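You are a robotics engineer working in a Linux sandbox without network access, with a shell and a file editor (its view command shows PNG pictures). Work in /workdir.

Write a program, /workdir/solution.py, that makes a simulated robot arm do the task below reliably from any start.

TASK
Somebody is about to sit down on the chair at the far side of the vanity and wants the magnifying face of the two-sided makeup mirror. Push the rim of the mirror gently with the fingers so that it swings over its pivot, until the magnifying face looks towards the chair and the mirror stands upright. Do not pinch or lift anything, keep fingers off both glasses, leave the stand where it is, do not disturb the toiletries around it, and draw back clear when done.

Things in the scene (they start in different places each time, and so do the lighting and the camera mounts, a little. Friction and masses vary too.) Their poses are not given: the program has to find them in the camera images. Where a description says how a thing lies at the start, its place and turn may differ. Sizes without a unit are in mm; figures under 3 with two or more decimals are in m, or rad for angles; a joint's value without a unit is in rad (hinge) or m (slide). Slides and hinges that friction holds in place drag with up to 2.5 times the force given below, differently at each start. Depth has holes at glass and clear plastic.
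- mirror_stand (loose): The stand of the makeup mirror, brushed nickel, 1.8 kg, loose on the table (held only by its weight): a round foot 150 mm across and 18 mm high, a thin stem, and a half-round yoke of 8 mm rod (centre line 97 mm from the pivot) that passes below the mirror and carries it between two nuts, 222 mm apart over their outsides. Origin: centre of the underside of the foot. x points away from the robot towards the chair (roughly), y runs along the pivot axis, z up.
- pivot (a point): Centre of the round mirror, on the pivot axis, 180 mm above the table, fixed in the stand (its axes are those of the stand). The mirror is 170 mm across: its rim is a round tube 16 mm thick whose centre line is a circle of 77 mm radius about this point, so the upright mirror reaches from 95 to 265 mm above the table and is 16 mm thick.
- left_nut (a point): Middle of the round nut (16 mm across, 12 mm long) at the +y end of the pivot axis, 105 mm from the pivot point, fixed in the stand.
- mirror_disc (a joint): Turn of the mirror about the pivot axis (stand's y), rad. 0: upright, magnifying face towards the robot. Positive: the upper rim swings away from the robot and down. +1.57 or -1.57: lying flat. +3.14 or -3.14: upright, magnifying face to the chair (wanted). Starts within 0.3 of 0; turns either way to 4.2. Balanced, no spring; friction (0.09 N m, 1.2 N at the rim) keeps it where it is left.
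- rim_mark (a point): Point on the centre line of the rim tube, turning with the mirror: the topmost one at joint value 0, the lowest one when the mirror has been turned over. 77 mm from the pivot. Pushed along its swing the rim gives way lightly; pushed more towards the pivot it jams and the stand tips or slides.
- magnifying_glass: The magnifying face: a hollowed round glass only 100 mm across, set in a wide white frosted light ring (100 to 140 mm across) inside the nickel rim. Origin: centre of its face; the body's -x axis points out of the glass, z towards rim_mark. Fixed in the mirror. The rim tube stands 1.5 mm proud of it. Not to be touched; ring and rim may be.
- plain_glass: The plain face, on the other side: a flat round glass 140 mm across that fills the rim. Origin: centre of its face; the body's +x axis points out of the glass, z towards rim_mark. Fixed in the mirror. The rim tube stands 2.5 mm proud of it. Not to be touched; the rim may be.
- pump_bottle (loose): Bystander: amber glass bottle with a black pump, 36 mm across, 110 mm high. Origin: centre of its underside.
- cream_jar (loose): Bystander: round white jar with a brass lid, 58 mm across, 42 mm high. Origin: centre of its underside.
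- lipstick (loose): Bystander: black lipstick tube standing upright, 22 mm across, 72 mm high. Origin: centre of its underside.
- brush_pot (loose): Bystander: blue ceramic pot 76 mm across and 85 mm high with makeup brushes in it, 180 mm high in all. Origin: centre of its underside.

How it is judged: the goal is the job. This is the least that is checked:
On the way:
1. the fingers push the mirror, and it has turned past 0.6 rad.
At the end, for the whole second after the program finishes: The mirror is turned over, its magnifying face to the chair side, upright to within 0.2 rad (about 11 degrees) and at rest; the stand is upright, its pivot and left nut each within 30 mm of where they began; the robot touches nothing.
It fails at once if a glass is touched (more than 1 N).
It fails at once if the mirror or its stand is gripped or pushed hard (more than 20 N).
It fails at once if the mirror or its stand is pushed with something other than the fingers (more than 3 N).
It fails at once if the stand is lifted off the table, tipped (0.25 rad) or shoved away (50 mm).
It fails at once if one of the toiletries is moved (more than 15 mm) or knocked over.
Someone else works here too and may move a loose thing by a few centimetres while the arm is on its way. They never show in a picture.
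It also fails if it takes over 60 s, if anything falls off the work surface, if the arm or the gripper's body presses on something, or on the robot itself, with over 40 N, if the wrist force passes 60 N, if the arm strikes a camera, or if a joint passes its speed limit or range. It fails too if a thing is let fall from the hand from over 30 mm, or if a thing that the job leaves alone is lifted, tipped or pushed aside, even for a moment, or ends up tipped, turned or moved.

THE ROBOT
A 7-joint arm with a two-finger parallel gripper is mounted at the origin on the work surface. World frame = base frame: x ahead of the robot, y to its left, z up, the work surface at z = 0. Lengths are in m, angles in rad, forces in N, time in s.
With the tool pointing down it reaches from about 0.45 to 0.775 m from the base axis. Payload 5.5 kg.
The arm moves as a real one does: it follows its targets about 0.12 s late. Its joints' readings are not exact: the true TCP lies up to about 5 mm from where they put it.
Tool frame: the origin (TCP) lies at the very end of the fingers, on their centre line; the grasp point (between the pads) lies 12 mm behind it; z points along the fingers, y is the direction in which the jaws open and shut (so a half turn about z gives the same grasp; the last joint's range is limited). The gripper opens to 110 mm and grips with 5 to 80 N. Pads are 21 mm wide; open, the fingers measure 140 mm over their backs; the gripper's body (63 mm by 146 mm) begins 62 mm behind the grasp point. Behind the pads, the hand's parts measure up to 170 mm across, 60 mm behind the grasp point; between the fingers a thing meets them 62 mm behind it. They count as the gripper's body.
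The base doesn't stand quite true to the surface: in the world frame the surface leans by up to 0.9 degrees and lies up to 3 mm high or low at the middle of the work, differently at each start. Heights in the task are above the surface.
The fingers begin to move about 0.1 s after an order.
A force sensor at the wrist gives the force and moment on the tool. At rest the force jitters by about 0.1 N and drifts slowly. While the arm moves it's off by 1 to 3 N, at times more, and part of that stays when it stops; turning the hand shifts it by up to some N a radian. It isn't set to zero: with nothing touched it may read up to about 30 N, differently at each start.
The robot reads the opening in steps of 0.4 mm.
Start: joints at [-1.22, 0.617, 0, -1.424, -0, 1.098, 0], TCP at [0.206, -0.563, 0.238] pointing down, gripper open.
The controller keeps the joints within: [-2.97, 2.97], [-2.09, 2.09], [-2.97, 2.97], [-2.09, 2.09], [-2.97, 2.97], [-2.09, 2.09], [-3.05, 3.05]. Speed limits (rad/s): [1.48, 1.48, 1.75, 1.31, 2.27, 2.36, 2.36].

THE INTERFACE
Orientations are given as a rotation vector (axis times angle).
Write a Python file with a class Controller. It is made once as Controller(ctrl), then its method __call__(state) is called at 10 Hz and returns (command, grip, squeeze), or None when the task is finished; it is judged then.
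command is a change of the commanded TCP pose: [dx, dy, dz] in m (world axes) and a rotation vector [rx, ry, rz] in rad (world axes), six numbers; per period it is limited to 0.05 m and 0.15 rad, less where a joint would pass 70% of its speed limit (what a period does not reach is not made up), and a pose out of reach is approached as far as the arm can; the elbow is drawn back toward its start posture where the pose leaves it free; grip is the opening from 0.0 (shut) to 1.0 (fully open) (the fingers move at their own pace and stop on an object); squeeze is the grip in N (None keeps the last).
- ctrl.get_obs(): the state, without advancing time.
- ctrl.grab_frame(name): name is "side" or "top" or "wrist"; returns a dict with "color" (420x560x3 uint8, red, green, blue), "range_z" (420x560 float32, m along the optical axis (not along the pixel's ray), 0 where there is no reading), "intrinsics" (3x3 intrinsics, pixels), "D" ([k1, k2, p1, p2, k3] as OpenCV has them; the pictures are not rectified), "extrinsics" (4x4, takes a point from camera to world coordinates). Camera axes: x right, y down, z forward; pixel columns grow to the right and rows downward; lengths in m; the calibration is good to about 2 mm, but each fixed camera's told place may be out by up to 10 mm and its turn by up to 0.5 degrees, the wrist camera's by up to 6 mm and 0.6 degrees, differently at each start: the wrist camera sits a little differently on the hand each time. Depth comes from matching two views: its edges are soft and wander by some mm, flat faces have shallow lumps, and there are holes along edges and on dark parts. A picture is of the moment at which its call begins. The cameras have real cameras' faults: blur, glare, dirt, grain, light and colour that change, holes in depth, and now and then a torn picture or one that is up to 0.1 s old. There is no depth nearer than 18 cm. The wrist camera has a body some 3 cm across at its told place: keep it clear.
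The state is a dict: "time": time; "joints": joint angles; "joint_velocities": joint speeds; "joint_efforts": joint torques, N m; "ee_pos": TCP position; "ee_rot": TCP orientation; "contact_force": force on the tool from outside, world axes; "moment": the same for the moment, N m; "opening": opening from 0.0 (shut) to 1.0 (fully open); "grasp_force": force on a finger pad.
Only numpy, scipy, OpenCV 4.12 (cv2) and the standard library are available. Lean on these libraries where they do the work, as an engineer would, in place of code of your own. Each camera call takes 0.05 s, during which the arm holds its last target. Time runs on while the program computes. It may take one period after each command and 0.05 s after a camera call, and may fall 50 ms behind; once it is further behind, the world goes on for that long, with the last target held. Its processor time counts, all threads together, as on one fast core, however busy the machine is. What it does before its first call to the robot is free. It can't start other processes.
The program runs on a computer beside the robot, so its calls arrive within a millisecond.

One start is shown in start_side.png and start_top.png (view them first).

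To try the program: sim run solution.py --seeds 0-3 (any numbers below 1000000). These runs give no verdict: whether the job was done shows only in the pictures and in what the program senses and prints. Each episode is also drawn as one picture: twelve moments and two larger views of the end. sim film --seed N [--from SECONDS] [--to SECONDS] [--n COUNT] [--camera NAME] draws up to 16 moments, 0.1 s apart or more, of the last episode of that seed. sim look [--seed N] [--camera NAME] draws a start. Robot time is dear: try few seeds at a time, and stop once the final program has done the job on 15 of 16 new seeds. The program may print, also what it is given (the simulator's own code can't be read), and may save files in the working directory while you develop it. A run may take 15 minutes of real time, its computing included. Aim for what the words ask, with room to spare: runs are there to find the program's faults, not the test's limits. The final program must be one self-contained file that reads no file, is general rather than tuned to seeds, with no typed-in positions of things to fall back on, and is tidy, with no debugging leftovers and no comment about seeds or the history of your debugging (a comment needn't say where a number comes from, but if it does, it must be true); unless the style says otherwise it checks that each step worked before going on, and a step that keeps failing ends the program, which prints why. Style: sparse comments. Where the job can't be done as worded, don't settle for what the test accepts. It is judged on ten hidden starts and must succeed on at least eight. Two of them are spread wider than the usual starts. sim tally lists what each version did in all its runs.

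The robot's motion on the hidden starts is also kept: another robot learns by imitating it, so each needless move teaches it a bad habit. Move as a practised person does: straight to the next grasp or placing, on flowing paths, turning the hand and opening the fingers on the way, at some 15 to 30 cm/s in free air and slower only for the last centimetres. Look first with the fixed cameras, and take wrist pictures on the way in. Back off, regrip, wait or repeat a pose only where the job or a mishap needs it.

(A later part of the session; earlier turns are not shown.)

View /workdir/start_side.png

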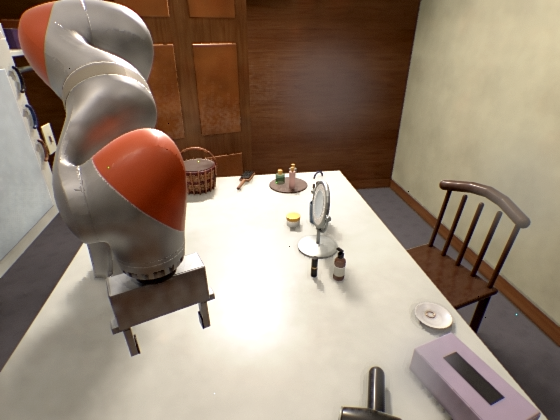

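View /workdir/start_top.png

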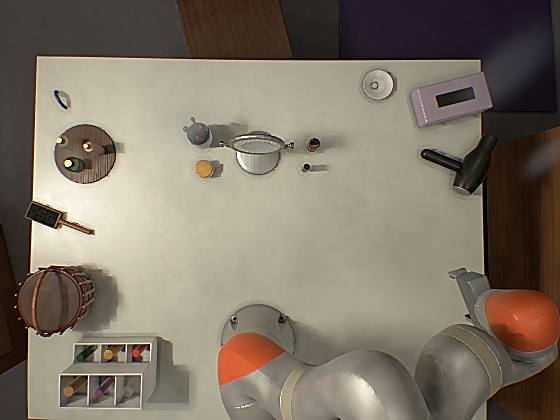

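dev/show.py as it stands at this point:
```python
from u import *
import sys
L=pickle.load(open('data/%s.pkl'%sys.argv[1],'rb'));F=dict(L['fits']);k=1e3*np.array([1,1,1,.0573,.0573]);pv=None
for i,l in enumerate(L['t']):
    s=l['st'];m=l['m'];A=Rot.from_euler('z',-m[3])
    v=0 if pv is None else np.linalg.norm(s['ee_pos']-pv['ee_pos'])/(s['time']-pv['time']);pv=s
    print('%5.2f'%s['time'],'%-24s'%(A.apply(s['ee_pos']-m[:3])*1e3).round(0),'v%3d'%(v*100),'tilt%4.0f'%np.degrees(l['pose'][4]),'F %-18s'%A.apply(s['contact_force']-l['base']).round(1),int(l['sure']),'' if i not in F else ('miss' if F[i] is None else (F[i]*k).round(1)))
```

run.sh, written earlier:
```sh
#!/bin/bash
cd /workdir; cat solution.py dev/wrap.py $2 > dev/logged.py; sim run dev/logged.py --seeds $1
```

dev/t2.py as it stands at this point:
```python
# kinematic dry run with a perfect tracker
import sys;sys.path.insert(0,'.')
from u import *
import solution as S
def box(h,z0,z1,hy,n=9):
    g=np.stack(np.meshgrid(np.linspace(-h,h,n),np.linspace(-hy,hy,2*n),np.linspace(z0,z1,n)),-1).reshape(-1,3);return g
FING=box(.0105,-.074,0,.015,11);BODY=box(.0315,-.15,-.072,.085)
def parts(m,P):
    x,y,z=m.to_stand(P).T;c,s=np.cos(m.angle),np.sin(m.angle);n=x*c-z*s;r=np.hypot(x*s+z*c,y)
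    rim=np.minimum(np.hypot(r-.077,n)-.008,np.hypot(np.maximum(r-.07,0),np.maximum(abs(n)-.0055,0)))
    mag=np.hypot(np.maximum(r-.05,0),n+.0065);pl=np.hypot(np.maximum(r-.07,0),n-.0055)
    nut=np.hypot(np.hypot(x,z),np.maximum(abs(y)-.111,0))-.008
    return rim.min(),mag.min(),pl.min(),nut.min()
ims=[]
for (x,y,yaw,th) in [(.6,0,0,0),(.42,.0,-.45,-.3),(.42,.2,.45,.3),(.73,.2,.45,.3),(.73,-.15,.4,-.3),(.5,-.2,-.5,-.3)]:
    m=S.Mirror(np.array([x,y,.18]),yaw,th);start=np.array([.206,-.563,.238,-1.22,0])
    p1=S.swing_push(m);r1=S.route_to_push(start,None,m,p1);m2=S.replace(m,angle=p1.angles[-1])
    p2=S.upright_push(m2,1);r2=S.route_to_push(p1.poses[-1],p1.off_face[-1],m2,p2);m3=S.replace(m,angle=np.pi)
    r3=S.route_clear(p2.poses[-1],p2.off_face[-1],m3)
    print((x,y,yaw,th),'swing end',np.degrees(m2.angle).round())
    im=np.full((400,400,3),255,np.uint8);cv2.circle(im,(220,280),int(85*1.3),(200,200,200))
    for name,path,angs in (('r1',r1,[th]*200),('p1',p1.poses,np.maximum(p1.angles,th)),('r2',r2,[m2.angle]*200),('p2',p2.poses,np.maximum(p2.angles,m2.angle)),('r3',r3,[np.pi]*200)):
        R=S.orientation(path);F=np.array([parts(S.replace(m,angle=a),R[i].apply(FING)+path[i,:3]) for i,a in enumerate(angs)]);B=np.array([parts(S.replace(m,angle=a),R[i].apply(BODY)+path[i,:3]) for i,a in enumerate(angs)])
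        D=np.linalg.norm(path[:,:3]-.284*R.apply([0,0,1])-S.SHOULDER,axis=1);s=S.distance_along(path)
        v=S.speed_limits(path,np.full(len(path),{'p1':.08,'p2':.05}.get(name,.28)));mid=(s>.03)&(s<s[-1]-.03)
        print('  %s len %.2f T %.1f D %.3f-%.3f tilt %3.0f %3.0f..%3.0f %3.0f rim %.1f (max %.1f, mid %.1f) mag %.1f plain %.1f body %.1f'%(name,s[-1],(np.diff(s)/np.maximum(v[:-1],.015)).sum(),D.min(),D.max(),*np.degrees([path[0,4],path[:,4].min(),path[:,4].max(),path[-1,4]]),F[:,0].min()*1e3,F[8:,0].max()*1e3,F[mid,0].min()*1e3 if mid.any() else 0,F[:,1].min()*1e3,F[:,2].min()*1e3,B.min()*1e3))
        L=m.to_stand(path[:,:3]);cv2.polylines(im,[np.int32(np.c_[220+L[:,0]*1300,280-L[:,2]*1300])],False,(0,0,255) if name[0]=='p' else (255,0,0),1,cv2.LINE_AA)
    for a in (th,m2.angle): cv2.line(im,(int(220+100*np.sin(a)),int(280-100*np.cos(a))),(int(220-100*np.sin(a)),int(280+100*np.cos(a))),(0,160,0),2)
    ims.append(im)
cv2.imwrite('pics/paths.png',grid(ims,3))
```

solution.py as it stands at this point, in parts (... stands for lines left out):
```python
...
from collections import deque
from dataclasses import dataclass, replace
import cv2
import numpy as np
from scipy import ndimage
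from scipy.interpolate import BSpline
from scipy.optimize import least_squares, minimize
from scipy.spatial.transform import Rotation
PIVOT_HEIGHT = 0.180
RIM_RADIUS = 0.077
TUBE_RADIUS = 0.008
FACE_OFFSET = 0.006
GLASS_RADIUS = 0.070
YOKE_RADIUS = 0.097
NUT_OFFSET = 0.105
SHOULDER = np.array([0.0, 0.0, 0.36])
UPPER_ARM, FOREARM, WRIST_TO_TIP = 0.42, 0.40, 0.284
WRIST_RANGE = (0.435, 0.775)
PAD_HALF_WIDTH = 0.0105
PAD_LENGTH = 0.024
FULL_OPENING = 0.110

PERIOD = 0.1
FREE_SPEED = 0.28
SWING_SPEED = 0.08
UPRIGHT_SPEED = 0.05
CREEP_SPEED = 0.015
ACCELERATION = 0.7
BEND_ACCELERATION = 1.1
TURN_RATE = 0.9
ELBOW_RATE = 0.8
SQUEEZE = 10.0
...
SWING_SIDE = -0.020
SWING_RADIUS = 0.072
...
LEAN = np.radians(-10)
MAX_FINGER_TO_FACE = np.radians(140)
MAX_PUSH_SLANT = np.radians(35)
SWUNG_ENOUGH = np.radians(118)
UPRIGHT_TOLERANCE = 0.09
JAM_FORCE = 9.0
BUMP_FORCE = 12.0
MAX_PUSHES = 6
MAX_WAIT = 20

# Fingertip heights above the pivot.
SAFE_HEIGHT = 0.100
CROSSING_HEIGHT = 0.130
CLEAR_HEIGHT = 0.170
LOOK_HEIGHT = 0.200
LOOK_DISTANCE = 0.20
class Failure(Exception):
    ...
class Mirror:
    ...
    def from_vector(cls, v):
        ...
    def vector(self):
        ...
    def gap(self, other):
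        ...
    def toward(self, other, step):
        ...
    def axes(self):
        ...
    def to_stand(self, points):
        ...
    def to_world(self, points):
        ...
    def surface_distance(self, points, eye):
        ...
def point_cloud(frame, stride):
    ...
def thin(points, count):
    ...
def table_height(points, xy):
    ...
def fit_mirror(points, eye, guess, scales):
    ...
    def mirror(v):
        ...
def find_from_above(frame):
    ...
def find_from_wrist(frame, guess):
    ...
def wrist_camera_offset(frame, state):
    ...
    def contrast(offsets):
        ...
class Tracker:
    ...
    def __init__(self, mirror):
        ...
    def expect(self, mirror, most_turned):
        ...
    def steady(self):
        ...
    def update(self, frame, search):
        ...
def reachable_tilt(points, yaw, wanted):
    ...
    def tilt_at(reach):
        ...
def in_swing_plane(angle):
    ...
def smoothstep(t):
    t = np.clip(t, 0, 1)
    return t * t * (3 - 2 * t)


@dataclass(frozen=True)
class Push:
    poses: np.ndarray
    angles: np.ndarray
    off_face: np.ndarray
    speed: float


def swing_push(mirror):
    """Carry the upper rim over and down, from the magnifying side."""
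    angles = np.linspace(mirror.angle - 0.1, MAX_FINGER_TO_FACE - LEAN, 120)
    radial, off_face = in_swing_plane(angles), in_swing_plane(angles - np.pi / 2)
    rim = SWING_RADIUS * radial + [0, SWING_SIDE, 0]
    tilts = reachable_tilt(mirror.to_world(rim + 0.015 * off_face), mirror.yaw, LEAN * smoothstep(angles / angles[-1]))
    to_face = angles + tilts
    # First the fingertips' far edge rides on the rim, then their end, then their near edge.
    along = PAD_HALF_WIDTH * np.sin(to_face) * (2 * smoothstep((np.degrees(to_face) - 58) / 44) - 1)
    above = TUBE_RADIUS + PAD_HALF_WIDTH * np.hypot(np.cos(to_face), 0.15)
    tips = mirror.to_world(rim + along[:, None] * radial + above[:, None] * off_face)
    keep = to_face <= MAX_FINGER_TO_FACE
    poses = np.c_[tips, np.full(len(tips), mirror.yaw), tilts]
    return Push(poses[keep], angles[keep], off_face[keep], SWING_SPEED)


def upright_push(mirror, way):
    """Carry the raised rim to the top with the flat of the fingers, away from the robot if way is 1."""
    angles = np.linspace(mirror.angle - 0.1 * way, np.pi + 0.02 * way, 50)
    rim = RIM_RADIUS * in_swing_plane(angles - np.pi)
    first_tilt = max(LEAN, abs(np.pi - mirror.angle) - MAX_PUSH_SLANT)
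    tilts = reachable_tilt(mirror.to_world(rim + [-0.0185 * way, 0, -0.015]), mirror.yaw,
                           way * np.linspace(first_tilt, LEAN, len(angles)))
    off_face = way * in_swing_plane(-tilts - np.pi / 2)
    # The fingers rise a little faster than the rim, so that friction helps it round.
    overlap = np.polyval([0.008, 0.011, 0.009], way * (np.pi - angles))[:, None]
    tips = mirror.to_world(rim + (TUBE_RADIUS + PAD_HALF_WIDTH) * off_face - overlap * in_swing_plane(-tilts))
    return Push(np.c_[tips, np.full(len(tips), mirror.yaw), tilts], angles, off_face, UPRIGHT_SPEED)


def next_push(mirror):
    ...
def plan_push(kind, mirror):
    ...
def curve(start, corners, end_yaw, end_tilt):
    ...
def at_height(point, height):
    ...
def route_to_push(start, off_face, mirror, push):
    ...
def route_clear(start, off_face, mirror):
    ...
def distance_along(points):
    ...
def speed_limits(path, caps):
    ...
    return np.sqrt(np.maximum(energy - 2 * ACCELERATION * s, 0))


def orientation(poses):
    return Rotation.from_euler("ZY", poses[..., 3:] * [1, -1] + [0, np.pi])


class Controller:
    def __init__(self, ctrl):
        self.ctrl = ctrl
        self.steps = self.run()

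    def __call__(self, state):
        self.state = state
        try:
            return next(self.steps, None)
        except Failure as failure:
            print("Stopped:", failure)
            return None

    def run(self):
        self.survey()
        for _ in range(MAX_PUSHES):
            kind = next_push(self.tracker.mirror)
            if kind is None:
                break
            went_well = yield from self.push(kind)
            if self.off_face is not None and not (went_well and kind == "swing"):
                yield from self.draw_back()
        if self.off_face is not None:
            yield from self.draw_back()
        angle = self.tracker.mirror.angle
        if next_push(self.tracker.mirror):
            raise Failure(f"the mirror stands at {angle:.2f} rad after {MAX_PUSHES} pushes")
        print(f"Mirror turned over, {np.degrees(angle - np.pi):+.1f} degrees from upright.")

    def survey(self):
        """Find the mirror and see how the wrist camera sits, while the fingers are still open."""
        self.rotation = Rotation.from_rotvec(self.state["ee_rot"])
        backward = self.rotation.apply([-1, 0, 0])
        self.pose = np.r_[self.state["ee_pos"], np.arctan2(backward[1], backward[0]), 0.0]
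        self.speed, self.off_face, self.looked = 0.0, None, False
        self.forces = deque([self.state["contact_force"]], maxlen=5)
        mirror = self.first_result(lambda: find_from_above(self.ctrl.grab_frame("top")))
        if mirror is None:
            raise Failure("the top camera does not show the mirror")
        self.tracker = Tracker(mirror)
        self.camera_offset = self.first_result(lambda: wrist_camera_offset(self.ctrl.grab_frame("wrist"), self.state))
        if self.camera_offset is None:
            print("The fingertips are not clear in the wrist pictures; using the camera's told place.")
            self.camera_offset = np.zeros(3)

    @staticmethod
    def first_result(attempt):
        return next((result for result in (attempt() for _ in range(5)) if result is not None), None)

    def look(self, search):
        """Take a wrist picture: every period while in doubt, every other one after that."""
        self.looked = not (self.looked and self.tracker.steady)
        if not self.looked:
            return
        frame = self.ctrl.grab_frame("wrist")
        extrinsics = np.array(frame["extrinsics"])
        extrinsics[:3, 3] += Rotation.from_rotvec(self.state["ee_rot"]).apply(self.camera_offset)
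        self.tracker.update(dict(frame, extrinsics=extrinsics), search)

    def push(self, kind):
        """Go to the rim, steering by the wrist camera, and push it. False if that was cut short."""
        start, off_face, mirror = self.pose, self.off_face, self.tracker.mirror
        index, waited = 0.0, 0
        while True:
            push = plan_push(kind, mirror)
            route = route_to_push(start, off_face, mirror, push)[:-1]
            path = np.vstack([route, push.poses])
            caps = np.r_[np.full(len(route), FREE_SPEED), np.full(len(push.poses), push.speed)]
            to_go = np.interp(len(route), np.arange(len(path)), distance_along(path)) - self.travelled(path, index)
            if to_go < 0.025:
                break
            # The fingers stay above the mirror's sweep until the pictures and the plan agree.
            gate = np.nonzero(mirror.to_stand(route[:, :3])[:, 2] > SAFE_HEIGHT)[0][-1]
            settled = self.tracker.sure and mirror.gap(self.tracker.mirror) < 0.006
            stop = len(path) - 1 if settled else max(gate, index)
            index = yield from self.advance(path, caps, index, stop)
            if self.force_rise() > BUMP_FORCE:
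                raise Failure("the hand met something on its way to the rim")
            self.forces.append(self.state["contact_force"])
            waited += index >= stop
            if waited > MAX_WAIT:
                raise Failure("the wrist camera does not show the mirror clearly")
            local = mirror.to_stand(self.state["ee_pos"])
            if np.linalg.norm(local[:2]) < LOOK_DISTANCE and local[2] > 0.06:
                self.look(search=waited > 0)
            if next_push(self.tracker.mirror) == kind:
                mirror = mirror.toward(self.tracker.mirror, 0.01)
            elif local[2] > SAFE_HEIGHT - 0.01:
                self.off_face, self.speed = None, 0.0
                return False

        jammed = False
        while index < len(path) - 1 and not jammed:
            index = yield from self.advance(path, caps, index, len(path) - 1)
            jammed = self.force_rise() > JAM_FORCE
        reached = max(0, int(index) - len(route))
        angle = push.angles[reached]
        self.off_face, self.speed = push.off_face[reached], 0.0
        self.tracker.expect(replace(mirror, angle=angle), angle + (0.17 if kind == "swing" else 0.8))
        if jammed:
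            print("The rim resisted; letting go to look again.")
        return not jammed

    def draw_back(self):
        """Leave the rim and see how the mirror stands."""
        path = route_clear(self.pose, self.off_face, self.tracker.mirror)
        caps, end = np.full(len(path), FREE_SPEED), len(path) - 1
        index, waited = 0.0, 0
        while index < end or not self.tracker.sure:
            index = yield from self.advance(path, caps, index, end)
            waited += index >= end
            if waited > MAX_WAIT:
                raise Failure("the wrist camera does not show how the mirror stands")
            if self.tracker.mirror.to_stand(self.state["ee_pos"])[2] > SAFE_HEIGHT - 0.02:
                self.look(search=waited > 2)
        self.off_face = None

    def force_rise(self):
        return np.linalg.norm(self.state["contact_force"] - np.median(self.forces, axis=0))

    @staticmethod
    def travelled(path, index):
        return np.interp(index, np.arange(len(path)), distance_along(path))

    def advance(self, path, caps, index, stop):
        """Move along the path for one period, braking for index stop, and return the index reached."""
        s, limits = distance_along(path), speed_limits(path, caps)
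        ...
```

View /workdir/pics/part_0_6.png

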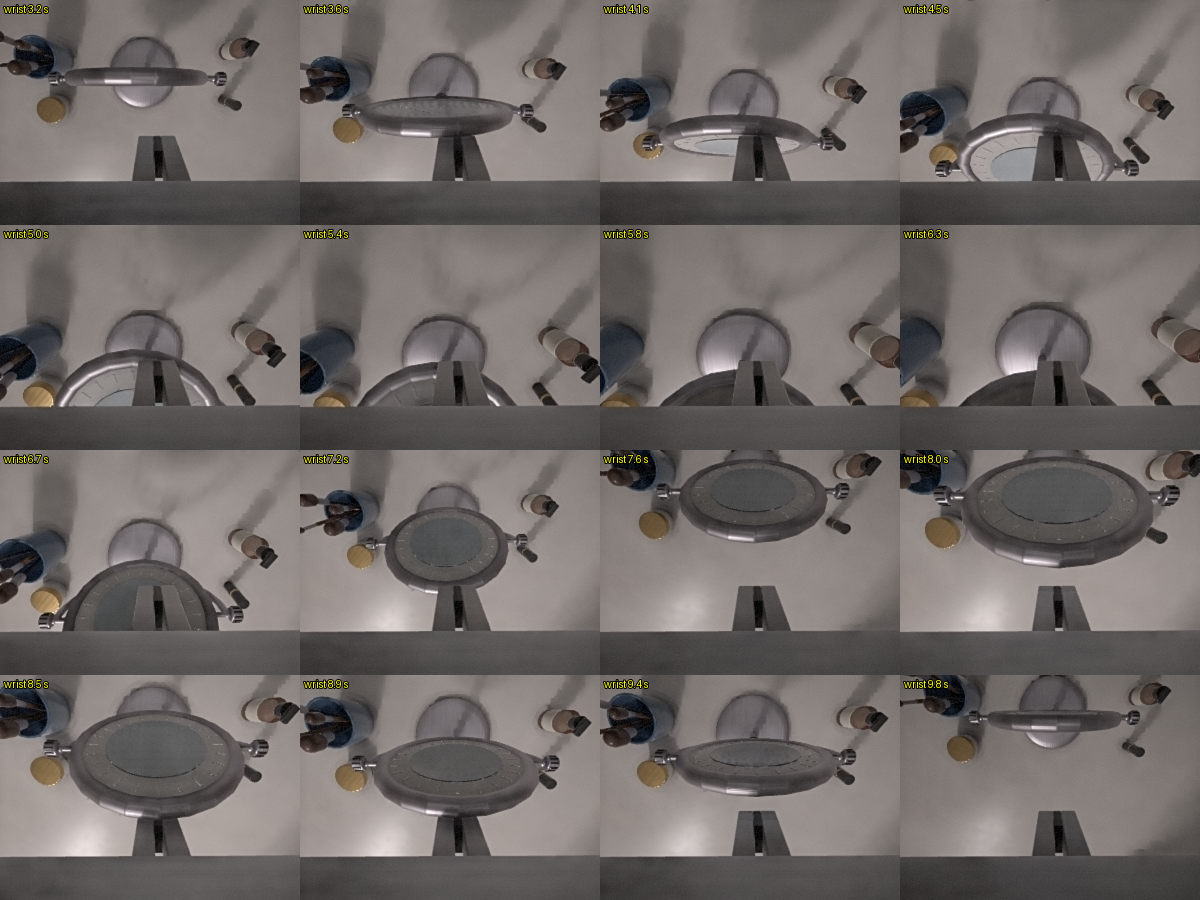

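```bash
cd /workdir; python3 - <<'E'
s=open('solution.py').read()
def rep(a,b):
    global s
    assert s.count(a)==1,a
    s=s.replace(a,b)
a=s.index("def swing_push"); b=s.index("def upright_push")
s=s[:a]+'''def swing_push(mirror):
    """Carry the upper rim over and down, from the magnifying side."""
    # Close to the base the hand must lean further for the second push, so the swing goes further too.
    lean = min(LEAN, reachable_tilt(mirror.to_world(np.array([[-0.06, 0, 0.055]])), mirror.yaw, LEAN)[0])
    angles = np.linspace(mirror.angle - 0.1, MAX_FINGER_TO_FACE - lean, 120)
    radial, off_face = in_swing_plane(angles), in_swing_plane(angles - np.pi / 2)
    rim = SWING_RADIUS * radial + [0, SWING_SIDE, 0]
    tilts = reachable_tilt(mirror.to_world(rim + 0.015 * off_face), mirror.yaw, lean * smoothstep(angles / 1.8))
    to_face = angles + tilts
    # The fingertips' far edge rides on the rim, drawing slightly inward; their near edge takes over
    # while the mirror lies flat, where the drag of sliding outward is least able to rock the stand.
    handover = smoothstep((np.degrees(to_face) - 68) / 34)
    along = (1 - handover) * (0.002 - 0.0035 * to_face) + (2 * handover - 1) * PAD_HALF_WIDTH * np.sin(to_face)
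    above = TUBE_RADIUS + PAD_HALF_WIDTH * np.hypot(np.cos(to_face), 0.15)
    tips = mirror.to_world(rim + along[:, None] * radial + above[:, None] * off_face)
    poses = np.c_[tips, np.full(len(tips), mirror.yaw), tilts]
    speeds = np.interp(angles - mirror.angle, [0.1, 0.35], [TOUCH_SPEED, SWING_SPEED])
    keep = to_face <= MAX_FINGER_TO_FACE + 1e-6
    return Push(poses[keep], angles[keep], off_face[keep], speeds[keep])


'''+s[b:]
rep("    speed: float","    speeds: np.ndarray")
rep("""    return Push(np.c_[tips, np.full(len(tips), mirror.yaw), tilts], angles, off_face, UPRIGHT_SPEED)""",
"""    poses = np.c_[tips, np.full(len(tips), mirror.yaw), tilts]
    return Push(poses, angles, off_face, np.full(len(poses), TOUCH_SPEED))""")
s=s.replace("UPRIGHT_SPEED","TOUCH_SPEED").replace("SWING_SPEED = 0.08","SWING_SPEED = 0.09").replace("TOUCH_SPEED = 0.05","TOUCH_SPEED = 0.055")
a=s.index("    def run(self)"); b=s.index("    def survey")
s=s[:a]+'''    def run(self):
        self.survey()
        for _ in range(MAX_TRIES):
            kind = next_push(self.tracker.mirror)
            if kind is None:
                break
            planned = yield from self.reach_rim(kind)
            pushed = planned and (yield from self.push(*planned))
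            # After a good swing the way to the second push is also the look at its result.
            if self.off_face is not None and not (pushed and kind == "swing"):
                yield from self.draw_back()
        if self.off_face is not None:
            yield from self.draw_back()
        angle = self.tracker.mirror.angle
        if next_push(self.tracker.mirror):
            raise Failure(f"the mirror stands at {angle:.2f} rad after {MAX_TRIES} tries")
        print(f"Mirror turned over, {np.degrees(angle - np.pi):+.1f} degrees from upright.")

'''+s[b:]
s=s.replace("MAX_PUSHES","MAX_TRIES")
a=s.index("    def push(self, kind)"); b=s.index("    def draw_back")
s=s[:a]+'''    def reach_rim(self, kind):
        """Go to just short of the rim, steering by the wrist camera. None if the plan no longer holds."""
        start, off_face, mirror = self.pose, self.off_face, self.tracker.mirror
        index, waited = 0.0, 0
        while True:
            push = plan_push(kind, mirror)
            route = route_to_push(start, off_face, mirror, push)[:-1]
            path = Path(np.vstack([route, push.poses]), np.r_[np.full(len(route), FREE_SPEED), push.speeds])
            if path.distance(len(route)) - path.distance(index) < 0.025:
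                return mirror, push, path, index
            # The fingers stay above the mirror's sweep until the pictures and the plan agree.
            gate = np.nonzero(mirror.to_stand(route[:, :3])[:, 2] > SAFE_HEIGHT)[0][-1]
            settled = self.tracker.sure and mirror.gap(self.tracker.mirror) < 0.006
            stop = path.end if settled else max(gate, index)
            index = yield from self.advance(path, index, stop)
            if self.force_rise() > BUMP_FORCE:
                raise Failure("the hand met something on its way to the rim")
            self.forces.append(self.state["contact_force"])

            waited += index >= stop
            if waited > 3 and not self.tracker.sure:
                self.off_face, self.speed = push.off_face[0], 0.0
                return None
            local = mirror.to_stand(self.state["ee_pos"])
            if np.linalg.norm(local[:2]) < LOOK_DISTANCE and local[2] > 0.06:
                self.look(search=waited > 0)
            if next_push(self.tracker.mirror) == kind:
                mirror = mirror.toward(self.tracker.mirror, 0.01)
            elif not settled and (local[2] > SAFE_HEIGHT or waited):
                self.off_face, self.speed = None, 0.0
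                return None

    def push(self, mirror, push, path, index):
        """Follow the rest of the path. False if the rim resisted."""
        jammed = False
        while index < path.end and not jammed:
            index = yield from self.advance(path, index, path.end)
            jammed = self.force_rise() > JAM_FORCE
        reached = max(0, int(index) - path.end + len(push.poses) - 1)
        self.off_face, self.speed = push.off_face[reached], 0.0
        angle = push.angles[reached]
        self.tracker.expect(replace(mirror, angle=angle), angle + (0.8 if mirror.angle > SWUNG_ENOUGH else 0.25))
        if jammed:
            print("The rim resisted; letting go to look again.")
        return not jammed

'''+s[b:]
rep("""        path = route_clear(self.pose, self.off_face, self.tracker.mirror)
        caps, end = np.full(len(path), FREE_SPEED), len(path) - 1
""","""        route = route_clear(self.pose, self.off_face, self.tracker.mirror)
        path = Path(route, np.full(len(route), FREE_SPEED))
""")
rep("""        while index < end or not self.tracker.sure:
            index = yield from self.advance(path, caps, index, end)
            waited += index >= end
""","""        while index < path.end or not self.tracker.sure:
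            index = yield from self.advance(path, index, path.end)
            waited += index >= path.end
""")
a=s.index("    @staticmethod\n    def travelled")
s=s[:a]+'''    def advance(self, path, index, stop):
        """Move along the path for one period, braking for index stop, and return the index reached."""
        here, end = path.distance(index), path.distance(stop)
        dt = PERIOD / 10
        for _ in range(10):
            allowed = min(np.interp(here, path.lengths, path.limits), np.sqrt(2 * ACCELERATION * (end - here)))
            self.speed = min(self.speed + ACCELERATION * dt, max(allowed, CREEP_SPEED))
            here = min(end, here + self.speed * dt)
        pose = np.array([np.interp(here, path.lengths, column) for column in path.poses.T])
        rotation = orientation(pose)
        command = np.r_[pose[:3] - self.pose[:3], (rotation * self.rotation.inv()).as_rotvec()]
        self.pose, self.rotation = pose, rotation
        yield command, 0.0, SQUEEZE
        return stop if here >= end else np.interp(here, path.lengths, np.arange(path.end + 1))
'''
rep('''class Controller:''','''class Path:
    def __init__(self, poses, caps):
        self.poses, self.end = poses, len(poses) - 1
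        self.lengths, self.limits = distance_along(poses), speed_limits(poses, caps)

    def distance(self, index):
        return np.interp(index, np.arange(self.end + 1), self.lengths)


class Controller:''')
open('solution.py','w').write(s)
E
sed -i 's/(.5,-.2,-.5,-.3)\]/(.37,.05,-.3,-.3)]/' dev/t2.py; python3 dev/t2.py | grep -E "swing|p1|p2|r2"; dev/run.sh 6; dev/run.sh 0-1
```

View /workdir/pics/paths.png

```text
(0.6, 0, 0, 0) swing end 150.0
  p1 len 0.21 T 2.6 D 0.601-0.735 tilt  -0 -10.. -0 -10 rim 0.1 (max 1.5, mid 0.1) mag 7.4 plain 13.7 body 30.4
  r2 len 0.36 T 1.6 D 0.560-0.716 tilt -10 -10.. -5  -5 rim 0.2 (max 59.9, mid 23.7) mag 15.6 plain 13.6 body 30.4
  p2 len 0.05 T 1.1 D 0.579-0.654 tilt  -5 -10.. -5 -10 rim 0.0 (max 0.8, mid 0.0) mag 25.1 plain 3.8 body 40.4
(0.42, 0.0, -0.45, -0.3) swing end 150.0
  p1 len 0.23 T 2.9 D 0.433-0.540 tilt  -7 -10.. -0 -10 rim -0.4 (max 1.6, mid 0.1) mag 7.4 plain 13.7 body 30.4
  r2 len 0.36 T 1.5 D 0.432-0.528 tilt -10 -14..-10 -11 rim 0.2 (max 60.0, mid 23.7) mag 15.6 plain 13.8 body 30.4
  p2 len 0.05 T 1.1 D 0.432-0.480 tilt -11 -11.. -7 -10 rim 0.0 (max 0.8, mid 0.0) mag 25.1 plain 3.8 body 39.8
(0.42, 0.2, 0.45, 0.3) swing end 150.0
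  p1 len 0.18 T 2.3 D 0.496-0.601 tilt  -0 -10.. -0 -10 rim 0.1 (max 1.6, mid 0.1) mag 7.4 plain 13.7 body 30.4
  r2 len 0.36 T 1.5 D 0.435-0.583 tilt -10 -10.. -5  -5 rim 0.2 (max 59.9, mid 23.7) mag 15.6 plain 13.6 body 30.4
  p2 len 0.05 T 1.1 D 0.450-0.525 tilt  -5 -10.. -5 -10 rim 0.0 (max 0.8, mid 0.0) mag 25.1 plain 3.8 body 40.4
(0.73, 0.2, 0.45, 0.3) swing end 129.0
  p1 len 0.16 T 2.0 D 0.765-0.784 tilt   1   1.. 13  11 rim 0.1 (max 1.6, mid 0.2) mag 7.4 plain 13.7 body 30.5
  r2 len 0.39 T 1.9 D 0.598-0.781 tilt  11  11.. 16  16 rim 0.2 (max 89.2, mid 22.3) mag 15.6 plain 13.7 body 30.5
  p2 len 0.09 T 1.8 D 0.616-0.776 tilt  16  -6.. 16  -3 rim 0.0 (max 0.8, mid 0.0) mag 23.8 plain 2.8 body 31.7
(0.73, -0.15, 0.4, -0.3) swing end 130.0
  p1 len 0.21 T 2.6 D 0.739-0.783 tilt  -0  -0.. 12   9 rim -0.1 (max 1.6, mid 0.1) mag 7.4 plain 13.7 body 31.6
  r2 len 0.39 T 1.8 D 0.624-0.780 tilt   9   9.. 15  15 rim 0.2 (max 88.5, mid 22.8) mag 15.8 plain 13.6 body 31.6
  p2 len 0.09 T 1.7 D 0.637-0.776 tilt  15  -8.. 15  -6 rim 0.0 (max 0.7, mid 0.0) mag 24.4 plain 3.3 body 32.0
(0.37, 0.05, -0.3, -0.3) swing end 161.0
  p1 len 0.24 T 3.0 D 0.431-0.538 tilt -18 -21.. -3 -21 rim -1.2 (max 1.5, mid 0.1) mag 7.4 plain 13.7 body 30.4
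  r2 len 0.34 T 1.5 D 0.434-0.516 tilt -21 -23..-18 -19 rim 0.2 (max 43.0, mid 20.7) mag 15.3 plain 13.8 body 30.4
  p2 len 0.04 T 0.8 D 0.434-0.438 tilt -19 -19..-10 -10 rim 0.1 (max 1.6, mid 0.0) mag 25.2 plain 3.8 body 43.9
seed 6: ran (11.4 s)
  peaks (forces smoothed over 0.04 s; joint_speed as a share of its limit): {'wrist_N': 5.43, 'joint_speed': 0.57}
  printed:
    Mirror turned over, -1.0 degrees from upright.
    r_623_-35 off [-0.9  1.4  5.7] maxrise 5.2 fits oooo.ooooooooo
    top  [623.  -35.1 178.3 -17.8   5.3]
    pre  [626.7 -20.6 176.  -22.5   5. ]
    end  [626.3 -20.6 176.2 -22.4 179. ]
seed 6 drawn, picture: /workdir/pics/film_22_6.png
1 run
seed 0: ran (11.55 s)
  peaks (forces smoothed over 0.04 s; joint_speed as a share of its limit): {'wrist_N': 4.77, 'joint_speed': 0.59}
  printed:
    Mirror turned over, -1.9 degrees from upright.
    r_612_-84 off [-3.6  1.4  3.2] maxrise 4.6 fits ooooooooooooooo
    top  [612.1 -84.4 181.3  -0.8 -17.2]
    pre  [604.5 -83.2 179.8  -1.9 -16. ]
    end  [604.3 -83.2 180.1  -1.7 178.1]
seed 1: ran (12.25 s)
  peaks (forces smoothed over 0.04 s; joint_speed as a share of its limit): {'wrist_N': 4.43, 'joint_speed': 0.58}
  printed:
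    Mirror turned over, +0.5 degrees from upright.
    r_671_176 off [-2.9 -4.4  2.6] maxrise 4.8 fits ooooooooooooooo
    top  [671.5 176.7 172.   22.6   8.5]
    pre  [678.5 159.6 169.5  25.2   8.9]
    end  [677.5 159.6 169.6  25.3 180.5]
seed 0 drawn, picture: /workdir/pics/film_24_0.png
seed 1 drawn, picture: /workdir/pics/film_24_1.png
2 run
```

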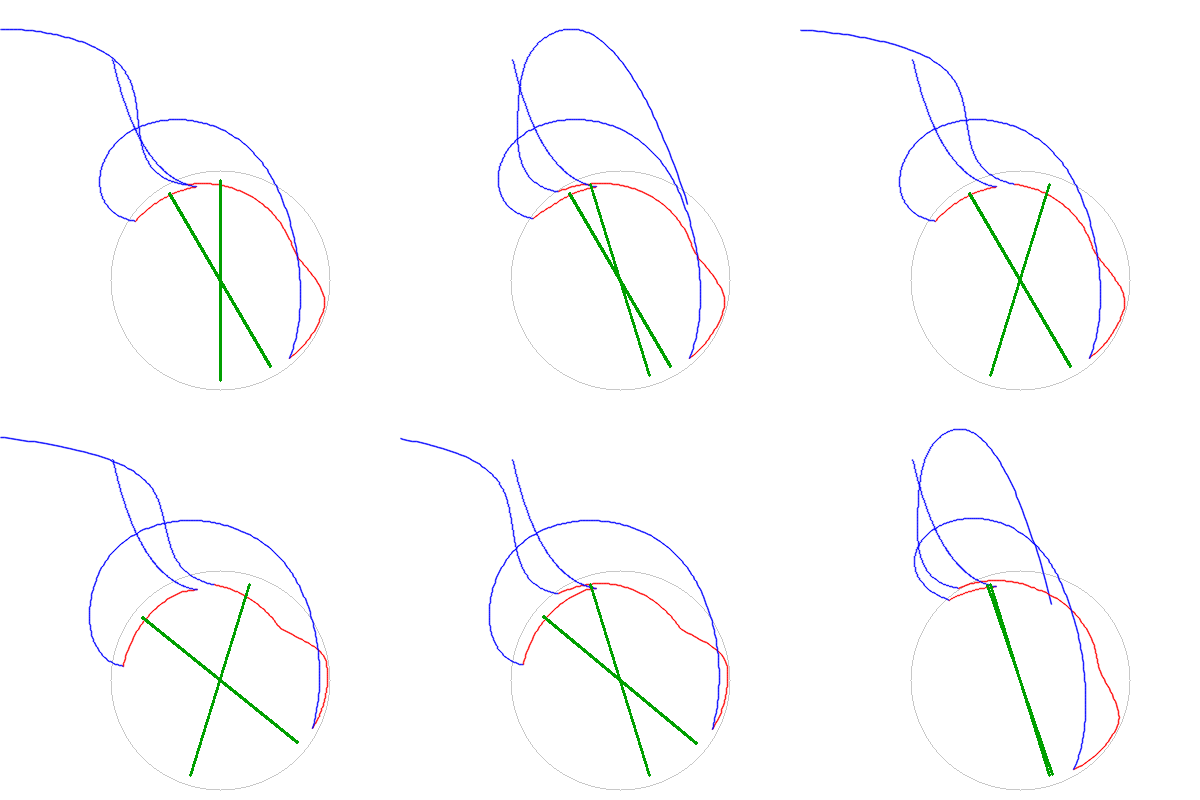

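```bash
cd /workdir; cat > dev/fa.py <<'E'

# stand appears 35 mm elsewhere until the hand is low
_fa=find_from_above; _SH=np.array([-.025,.025,0]); _moved=[False]
def find_from_above(f):
    m=_fa(f); return replace(m,pivot=m.pivot+_SH)
_fw=find_from_wrist
def find_from_wrist(frame,guess):
    if frame['extrinsics'][2,3]<.18+.137+.125: _moved[0]=True
    if not _moved[0]:
        T=frame['extrinsics'].copy();T[:3,3]+=_SH;frame=dict(frame,extrinsics=T)
    return _fw(frame,guess)
E
cat > dev/fb.py <<'E'

# coarse pose 55 mm off; first swing secretly stops at 75 deg; raise overshoots
_fa=find_from_above
def find_from_above(f):
    m=_fa(f); return replace(m,pivot=m.pivot+[.04,-.04,0],yaw=m.yaw+.2)
_push=Controller.push;_n=[0]
def _p(self,mirror,push,path,index):
    _n[0]+=1;print('push',_n[0],np.degrees(mirror.angle))
    off=path.end+1-len(push.poses)
    if _n[0]==1:
        k=np.searchsorted(push.angles,1.3);path=Path(path.poses[:off+k],np.full(off+k,.08))
        push=Push(push.poses[:k],push.angles[-k:],push.off_face[:k],push.speeds[:k])
    if _n[0]==3:
        ex=push.poses[-1]+np.linspace(0,.02,11)[1:,None]*np.r_[np.cos(mirror.yaw),np.sin(mirror.yaw),-.1,0,0]
        path=Path(np.vstack([path.poses,ex]),np.full(path.end+11,.06))
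    return (yield from _push(self,mirror,push,path,index))
Controller.push=_p
E
sed -i 's/push.angles\[-k:\]/push.angles[-k:]/; s/        path=Path(np.vstack(\[path.poses,ex\]),np.full(path.end+11,.06))/        path=Path(np.vstack([path.poses,ex]),np.full(path.end+11,.06)); push=Push(np.vstack([push.poses,ex]),np.r_[push.angles,[np.pi]*10],np.vstack([push.off_face]+[push.off_face[-1]]*10),None)/' dev/fb.py
dev/run.sh 4 dev/fa.py; dev/run.sh 2 dev/fb.py
```

```text
seed 4: ran (11.95 s)
  peaks (forces smoothed over 0.04 s; joint_speed as a share of its limit): {'wrist_N': 4.3, 'joint_speed': 0.59}
  printed:
    Mirror turned over, -1.6 degrees from upright.
    r_566_16 off [ 0.6 -0.3 -2.8] maxrise 4.6 fits ooooooooooooooooo
    top  [566.2  16.1 180.  -19.2   8.9]
    pre  [597.1   6.  178.8 -19.    7.9]
    end  [596.3   5.9 179.  -19.  178.5]
seed 4 drawn, picture: /workdir/pics/film_25_4.png
1 run
seed 2: ran (17.3 s)
  peaks (forces smoothed over 0.04 s; joint_speed as a share of its limit): {'wrist_N': 4.44, 'joint_speed': 0.61}
  printed:
    push 1 -5.487182825260092
    push 2 72.670133912635
    push 3 146.05661690317476
    push 4 199.62904108877876
    Mirror turned over, +3.8 degrees from upright.
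    r_559_24 off [-4.9  0.4  0.8] maxrise 5.1 fits ooooooooooooooooooooooo..ooo
    top  [560.   24.4 186.3   2.   -0.9]
    pre  [506.1  55.6 178.5  -9.6  -5.5]
    end  [506.4  57.3 178.8  -9.6 183.8]
seed 2 drawn, picture: /workdir/pics/film_26_2.png
1 run
```

```bash
cd /workdir; python3 dev/show.py r_566_16 | sed -n 20,42p;echo; python3 dev/show.py r_559_24 | tail -n +18 | cut -c1-110
```

```text
 2.00 [ -85. -251.  192.]      v 27 tilt  -0 F [ 0.  -0.   0.6]   0 
 2.10 [ -80. -224.  193.]      v 27 tilt  -0 F [-0.4 -0.2  0.1]   0 
 2.20 [ -76. -196.  192.]      v 27 tilt  -0 F [-0.1  0.4 -0.2]   0 
 2.30 [ -72. -169.  190.]      v 27 tilt  -0 F [-0.   0.1 -0.7]   0 [572.3  31.  179.3 -19.3   7.5]
 2.45 [ -68. -152.  188.]      v 21 tilt  -0 F [-0.2 -2.   0.2]   1 [572.2  31.2 179.1 -19.2   7.6]
 2.60 [ -64. -123.  184.]      v 19 tilt  -0 F [-0.3 -3.7  0. ]   1 
 2.70 [-60. -94. 178.]         v 29 tilt  -0 F [ 0.2  0.1 -0. ]   1 [572.1  31.  178.9 -19.    7.6]
 2.85 [-57. -59. 167.]         v 24 tilt  -0 F [-0.2  0.5  0.9]   1 
 2.95 [-54. -41. 155.]         v 21 tilt  -0 F [-0.1  3.2  0.7]   1 [572.1  30.4 178.8 -18.9   7.5]
 3.10 [-52. -27. 132.]         v 17 tilt  -0 F [-0.3  0.8  1.3]   1 
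 3.20 [-50. -23. 112.]         v 21 tilt  -0 F [-0.1  0.2 -1.8]   0 [597.4   5.4 179.  -18.8   7.7]
 3.35 [-77.  -5.  91.]         v 14 tilt  -0 F [ 0.8  0.3 -3.2]   1 [597.4   5.  178.9 -18.9   8.1]
 3.50 [-74.  -5.  89.]         v  2 tilt  -0 F [-1.2  0.4 -0. ]   1 
 3.60 [-67.  -9.  88.]         v  7 tilt  -0 F [0.2 0.2 0.4]      1 [597.5   5.8 178.8 -18.9   8. ]
 3.75 [-56. -14.  88.]         v  7 tilt  -0 F [-1.2 -0.2  1.1]   1 
 3.85 [-45. -17.  84.]         v 12 tilt  -0 F [ 0.  -0.6  0.8]   1 [596.7   6.2 178.8 -19.1   7.8]
 4.00 [-29. -20.  78.]         v 11 tilt  -0 F [ 0.6 -1.3 -0.5]   1 
 4.10 [-20. -20.  75.]         v  9 tilt  -0 F [ 1.6 -0.6 -1.1]   1 
 4.20 [-13. -20.  74.]         v  6 tilt  -0 F [ 1.6 -0.6 -0.4]   1 
 4.30 [ -7. -20.  74.]         v  5 tilt  -1 F [-0.7 -0.6  0.8]   1 
 4.40 [ -2. -20.  73.]         v  5 tilt  -1 F [-1.2 -0.8  3.8]   1 
 4.50 [  4. -20.  72.]         v  6 tilt  -2 F [-1.  -0.5  2.5]   1 
 4.60 [ 11. -20.  70.]         v  7 tilt  -3 F [-0.9 -0.6  3.4]   1 

 1.80 [-197. -261.  188.]      v 27 tilt   0 F [-0.4  0.4  0.4]   0 
 1.90 [-183. -237.  191.]      v 28 tilt   0 F [-0.5  0.   1.4]   0 
 2.00 [-169. -212.  192.]      v 27 tilt   0 F [-0.7  0.8 -0. ]   0 
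 2.10 [-156. -188.  192.]      v 27 tilt   0 F [ 0.6  0.1 -0.1]   0 
 2.20 [-142. -164.  192.]      v 27 tilt   0 F [ 0.   0.6 -0.4]   0 
 2.30 [-128. -139.  189.]      v 27 tilt   0 F [ 0.9 -0.1  0.4]   0 [507.7  55.  178.1  -9.3  -5.7]
 2.45 [ -32. -153.  194.]      v 21 tilt   0 F [-0.8 -2.1  0.5]   1 [507.3  54.9 178.3  -9.4  -5.4]
 2.60 [ -25. -125.  188.]      v 19 tilt   0 F [ 0.7 -3.1  1. ]   1 
 2.70 [ -25. -100.  180.]      v 26 tilt   0 F [0.  0.  0.7]      1 [506.9  55.3 178.6  -9.5  -5.6]
 2.85 [-29. -69. 166.]         v 23 tilt   0 F [-0.1  0.4  0.8]   1 
 2.95 [-33. -52. 150.]         v 23 tilt   0 F [0.3 1.7 0.1]      1 [506.2  55.5 178.6  -9.6  -5.4]
 3.10 [-43. -38. 127.]         v 19 tilt   0 F [ 0.3  0.6 -0.7]   1 
 3.20 [-50. -31. 113.]         v 17 tilt   0 F [-0.6 -0.1 -0.5]   1 [506.   55.8 178.5  -9.6  -5.6]
 3.35 [-56. -24.  94.]         v 13 tilt   0 F [-1.1 -0.2  0.3]   1 
 3.45 [-52. -21.  83.]         v 12 tilt   0 F [-1.2  0.9 -2.9]   1 
 3.55 [-46. -20.  77.]         v  8 tilt   0 F [-0.2  0.4 -1.9]   1 
 3.65 [-39. -20.  74.]         v  7 tilt   0 F [-0.4 -0.3 -2. ]   1 
 3.75 [-31. -20.  73.]         v  7 tilt  -0 F [-0.7  0.2 -1.4]   1 
 3.85 [-23. -20.  74.]         v  7 tilt  -0 F [-2.9  0.6  2.3]   1 
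 3.95 [-15. -20.  74.]         v  7 tilt  -1 F [-2.9  0.6  1.9]   1 
 4.05 [ -7. -20.  74.]         v  7 tilt  -1 F [-2.   0.2  1.2]   1 
 4.15 [  1. -20.  73.]         v  7 tilt  -2 F [-3.1  0.6  1.6]   1 
 4.25 [  8. -20.  71.]         v  7 tilt  -3 F [-1.9  1.   2.1]   1 
 4.35 [ 16. -20.  68.]         v  7 tilt  -4 F [-2.   1.   2.3]   1 
 4.45 [ 23. -20.  65.]         v  8 tilt  -4 F [-1.2  1.5  2.9]   1 
 4.55 [ 30. -20.  60.]         v  7 tilt  -5 F [-0.8  1.1  2.8]   1 
 4.65 [ 36. -20.  55.]         v  7 tilt  -6 F [-0.5  0.4  2.8]   1 
 4.75 [ 42. -20.  50.]         v  8 tilt  -7 F [0.3 1.1 2.8]      1 
 4.85 [ 47. -20.  44.]         v  7 tilt  -8 F [0.8 1.3 2.5]      1 
 4.95 [ 51. -20.  37.]         v  7 tilt  -8 F [1.2 1.2 2.3]      1 
 5.05 [ 53. -20.  31.]         v  6 tilt  -8 F [1.5 1.  1.3]      0 
 5.15 [ 54. -20.  30.]         v  1 tilt  -8 F [0.6 0.9 0. ]      0 
 5.25 [ 54. -20.  33.]         v  3 tilt  -8 F [-0.   0.1 -2.1]   0 
 5.35 [ 52. -20.  43.]         v 10 tilt  -8 F [-0.   0.  -2.4]   0 
 5.45 [ 49. -20.  60.]         v 16 tilt  -7 F [ 0.5 -0.6 -0.3]   0 [ 507.5   56.2  178.5   -9.1 -106.6]
 5.60 [ 39. -20.  85.]         v 17 tilt  -7 F [1.  0.1 0. ]      1 [507.2  55.2 178.6  -9.2  73.3]
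 5.75 [ 24. -18. 106.]         v 17 tilt  -7 F [ 2.2 -0.9  0.8]   1 
 5.85 [  9. -16. 117.]         v 17 tilt  -7 F [-4.  -0.1  3.1]   1 [509.7  54.7 178.6  -8.7  72.4]
 6.00 [  6. -16. 124.]         v  4 tilt  -7 F [-2.4  0.   0.4]   1 
 6.10 [ 11. -17. 125.]         v  6 tilt  -7 F [0.  0.  1.8]      1 [510.2  54.9 178.7  -8.5  72.4]
 6.25 [ 24. -19. 118.]         v  9 tilt  -7 F [ 0.8 -0.8  1. ]   1 
 6.35 [ 32. -20. 103.]         v 16 tilt  -7 F [1.4 0.7 0.5]      1 [508.5  55.6 178.6  -8.7  73. ]
 6.50 [ 39. -20.  78.]         v 17 tilt  -7 F [ 0.4 -0.8  0. ]   1 
 6.60 [ 44. -20.  60.]         v 18 tilt  -7 F [ 0.3 -1.2 -2.8]   1 
 6.70 [ 48. -20.  46.]         v 14 tilt  -8 F [ 1.2 -0.  -3.6]   1 
 6.80 [ 51. -20.  37.]         v  9 tilt  -8 F [ 1.3  0.  -2.6]   1 
 6.90 [ 53. -20.  31.]         v  6 tilt  -9 F [ 0.6 -0.4 -1.6]   1 
 7.00 [ 56. -20.  26.]         v  5 tilt  -9 F [-0.6 -0.3  0.6]   1 
 7.10 [ 58. -20.  21.]         v  5 tilt -10 F [-2.8 -0.2  0.4]   1 
 7.20 [ 62. -20.  15.]         v  6 tilt -10 F [-2.2 -0.5  0.6]   1 
 7.30 [ 67. -20.   9.]         v  7 tilt -10 F [-0.7 -0.5  1. ]   1 
 7.40 [ 72. -20.   2.]         v  8 tilt -10 F [-1.  -0.3  0.9]   1 
 7.50 [ 77. -20.  -6.]         v  8 tilt -10 F [-0.5 -0.3  1.1]   1 
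 7.60 [ 79. -20. -14.]         v  8 tilt -10 F [-0.4 -0.4  1.7]   1 
 7.70 [ 79. -20. -23.]         v  8 tilt -10 F [-0.3  0.1  1.1]   1 
 7.80 [ 76. -20. -31.]         v  8 tilt -10 F [-0.5  0.1  1.6]   1 
 7.90 [ 72. -20. -39.]         v  8 tilt -10 F [ 1.  -0.4  0.7]   1 
 8.00 [ 67. -20. -46.]         v  8 tilt -10 F [2.9 0.7 0.3]      1 
 8.10 [ 61. -20. -53.]         v  8 tilt -10 F [ 4.3  1.  -0.6]   1 
 8.20 [ 56. -20. -58.]         v  6 tilt -10 F [ 3.1  1.  -2.2]   0 
 8.30 [ 55. -20. -59.]         v  2 tilt -10 F [ 2.8  0.4 -2.9]   0 
 8.40 [ 55. -20. -55.]         v  3 tilt -10 F [ 0.   0.  -3.3]   0 
 8.50 [ 58. -20. -46.]         v  9 tilt -10 F [ 0.1 -0.7 -0.9]   0 
 8.60 [ 60. -20. -29.]         v 16 tilt  -9 F [ 0.8  0.1 -0.8]   0 
 8.70 [ 61. -20.  -6.]         v 23 tilt  -9 F [ 0.2 -0.   0.2]   0 
 8.80 [ 58. -19.  21.]         v 26 tilt  -8 F [ 0.1 -0.1  1.9]   0 
 8.90 [ 52. -19.  47.]         v 27 tilt  -7 F [0.  0.4 1.7]      0 
 9.00 [ 41. -18.  73.]         v 27 tilt  -7 F [-0.9 -0.2  0.2]   0 [504.9  56.3 178.6  -9.5 146.6]
 9.15 [ 28. -16.  99.]         v 21 tilt  -4 F [ 2.1 -0.8 -1.5]   1 [504.7  56.9 178.7  -9.5 146.4]
 9.30 [  6. -13. 115.]         v 17 tilt  -3 F [ 1.9 -0.4 -0.2]   1 
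 9.40 [-13. -10. 119.]         v 20 tilt  -2 F [-0.4  0.4  1.4]   1 [504.4  55.5 178.8  -9.5 146.6]
 9.55 [-41.  -7. 119.]         v 18 tilt  -2 F [0.  0.  0.6]      1 
 9.65 [-60.  -4. 111.]         v 20 tilt  -2 F [-2.  -0.3  0.9]   1 [504.4  55.1 178.7  -9.5 146.5]
 9.80 [-79.  -2.  93.]         v 17 tilt  -2 F [-0.9 -0.1  0.5]   1 
 9.90 [-84.  -1.  76.]         v 18 tilt  -1 F [-2.2  0.1 -1.5]   1 [503.4  54.7 178.5  -9.4 145.6]
10.05 [-83.  -0.  55.]         v 14 tilt  -1 F [-1.4  0.6 -0.1]   1 
10.15 [-75.  -1.  45.]         v 12 tilt  -1 F [-0.1  0.2 -2.8]   1 
10.25 [-69.  -1.  41.]         v  7 tilt  -2 F [-0.  -0.3 -1.6]   1 
10.35 [-64.  -1.  39.]         v  5 tilt  -3 F [-0.1  0.3 -2.2]   1 
10.45 [-59.  -1.  42.]         v  4 tilt  -3 F [-2.8  0.4 -3.1]   1 
10.55 [-55.  -1.  46.]         v  5 tilt  -4 F [-1.7  0.7 -3. ]   1 
10.65 [-51.  -1.  50.]         v  5 tilt  -5 F [-1.6  0.9 -3. ]   1 
10.75 [-46.  -1.  54.]         v  5 tilt  -6 F [-1.8  0.6 -2.8]   1 
10.85 [-42.  -1.  57.]         v  5 tilt  -7 F [-2.2  0.2 -2.5]   1 
10.95 [-37.  -1.  61.]         v  5 tilt  -8 F [-1.9  0.3 -2.6]   1 
11.05 [-31.  -1.  64.]         v  6 tilt  -9 F [-2.2  0.9 -2.1]   1 
11.15 [-26.  -1.  66.]         v  6 tilt -10 F [-2.4  0.9 -2.9]   1 
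11.25 [-20.  -1.  68.]         v  5 tilt -10 F [-2.8  0.6 -2.7]   1 
11.35 [-14.  -1.  69.]         v  5 tilt -10 F [-2.5  0.6 -2.8]   1 
11.45 [-8. -1. 70.]            v  5 tilt -10 F [-2.4  1.3 -1.6]   1 
11.55 [-3. -1. 69.]            v  5 tilt -10 F [-2.6  2.  -0.8]   1 
11.65 [ 3. -1. 69.]            v  5 tilt -10 F [-2.5  1.  -2.7]   1 
11.75 [ 7. -1. 68.]            v  3 tilt -10 F [-2.   1.1 -2.7]   0 
11.85 [ 7. -1. 68.]            v  0 tilt -10 F [ 1.2  0.3 -1. ]   0 
11.95 [ 4. -1. 69.]            v  3 tilt -10 F [ 1.5  0.4 -0.9]   0 
12.05 [-5. -1. 74.]            v 10 tilt -10 F [ 1.2  0.3 -2.5]   0 
12.15 [-18.  -1.  85.]         v 16 tilt -10 F [ 0.7  1.  -3.2]   0 [505.6  55.3 178.8  -9.3 -88.2]
12.30 [-34.  -1. 106.]         v 17 tilt -10 F [ 0.8  0.3 -3.5]   0 [ 506.2   54.8  178.8   -9.2 -160.9]
12.45 [-47.  -1. 129.]         v 17 tilt -10 F [ 0.3  0.4 -2.5]   1 [506.3  54.8 179.   -9.2 199.1]
12.60 [-53.  -1. 148.]         v 13 tilt -10 F [-0.2 -0.1 -2.2]   1 
12.70 [-56.  -0. 159.]         v 11 tilt -10 F [-0.1 -0.2  0.2]   1 [506.1  54.1 179.   -9.2 199.3]
12.85 [-58.  -0. 167.]         v  5 tilt -10 F [-0.3  0.5 -0.2]   1 
12.95 [-57.  -0. 168.]         v  1 tilt -10 F [ 0.   0.  -0.6]   1 [505.9  54.2 179.   -9.2 199.4]
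13.10 [-51.  -0. 166.]         v  3 tilt  -8 F [-0.1  0.4  0. ]   1 
13.20 [-41.  -0. 163.]         v 11 tilt  -5 F [ 0.3  0.  -0.3]   1 [506.1  54.5 179.   -9.1 199.3]
13.35 [-20.  -0. 157.]         v 14 tilt  -1 F [-0.3 -0.  -0.4]   1 
13.45 [  1.  -1. 149.]         v 22 tilt   3 F [ 0.2 -0.1  0.3]   1 [504.7  55.3 178.8  -9.7 200.1]
13.60 [ 29.  -1. 137.]         v 20 tilt   7 F [-0.1 -0.5  0.6]   1 
13.70 [ 50.  -2. 125.]         v 24 tilt   9 F [ 0.7 -0.7  0.5]   1 [506.4  56.5 178.6  -9.4 199.2]
13.85 [ 73.  -1. 106.]         v 19 tilt  10 F [ 0.9 -0.1  0.7]   1 
13.95 [82. -1. 90.]            v 18 tilt  10 F [ 1.4  0.8 -0.9]   1 miss
14.10 [82. -1. 71.]            v 12 tilt  10 F [ 2.1  0.4 -0.7]   1 miss
14.25 [72. -1. 61.]            v  9 tilt  10 F [ 0.8  0.4 -1.4]   1 
14.35 [64. -1. 58.]            v  8 tilt  10 F [-1.   0.2 -2.3]   1 
14.45 [58. -1. 59.]            v  6 tilt  10 F [-0.4  0.5 -1.6]   1 
14.55 [53. -1. 61.]            v  5 tilt  10 F [-0.6  0.6 -1.5]   1 
14.65 [48. -1. 63.]            v  5 tilt  10 F [-0.1  0.6 -0.9]   1 
14.75 [43. -1. 66.]            v  5 tilt  10 F [ 2.1 -0.  -2.3]   1 
14.85 [38. -1. 67.]            v  5 tilt  10 F [ 2.1 -0.7 -2.1]   1 
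14.95 [33. -1. 69.]            v  5 tilt  10 F [ 2.2 -1.9 -0.9]   1 
15.05 [28. -1. 70.]            v  4 tilt  10 F [ 1.8 -2.3 -0.1]   0 
15.15 [26. -1. 70.]            v  1 tilt  10 F [-0.3  0.  -1.7]   0 
15.25 [30. -1. 72.]            v  3 tilt  10 F [-2.   0.8 -2.1]   0 
15.35 [38. -1. 77.]            v  9 tilt  10 F [-1.3  0.7 -2.6]   0 
15.45 [47. -1. 90.]            v 15 tilt  10 F [ 0.4  0.2 -2.8]   0 [506.4  57.2 178.8  -9.7 184. ]
15.60 [ 54.  -2. 114.]         v 17 tilt  10 F [ 0.   0.1 -3.3]   1 [506.4  57.3 178.8  -9.7 184.2]
15.75 [ 53.  -2. 138.]         v 15 tilt  10 F [-0.3  1.  -1.9]   1 
15.85 [ 52.  -2. 152.]         v 14 tilt  10 F [-0.4  0.7  0.2]   1 [506.5  57.3 178.9  -9.5 183.5]
16.00 [ 49.  -2. 164.]         v  8 tilt  10 F [-0.5  0.1 -0.6]   1
```

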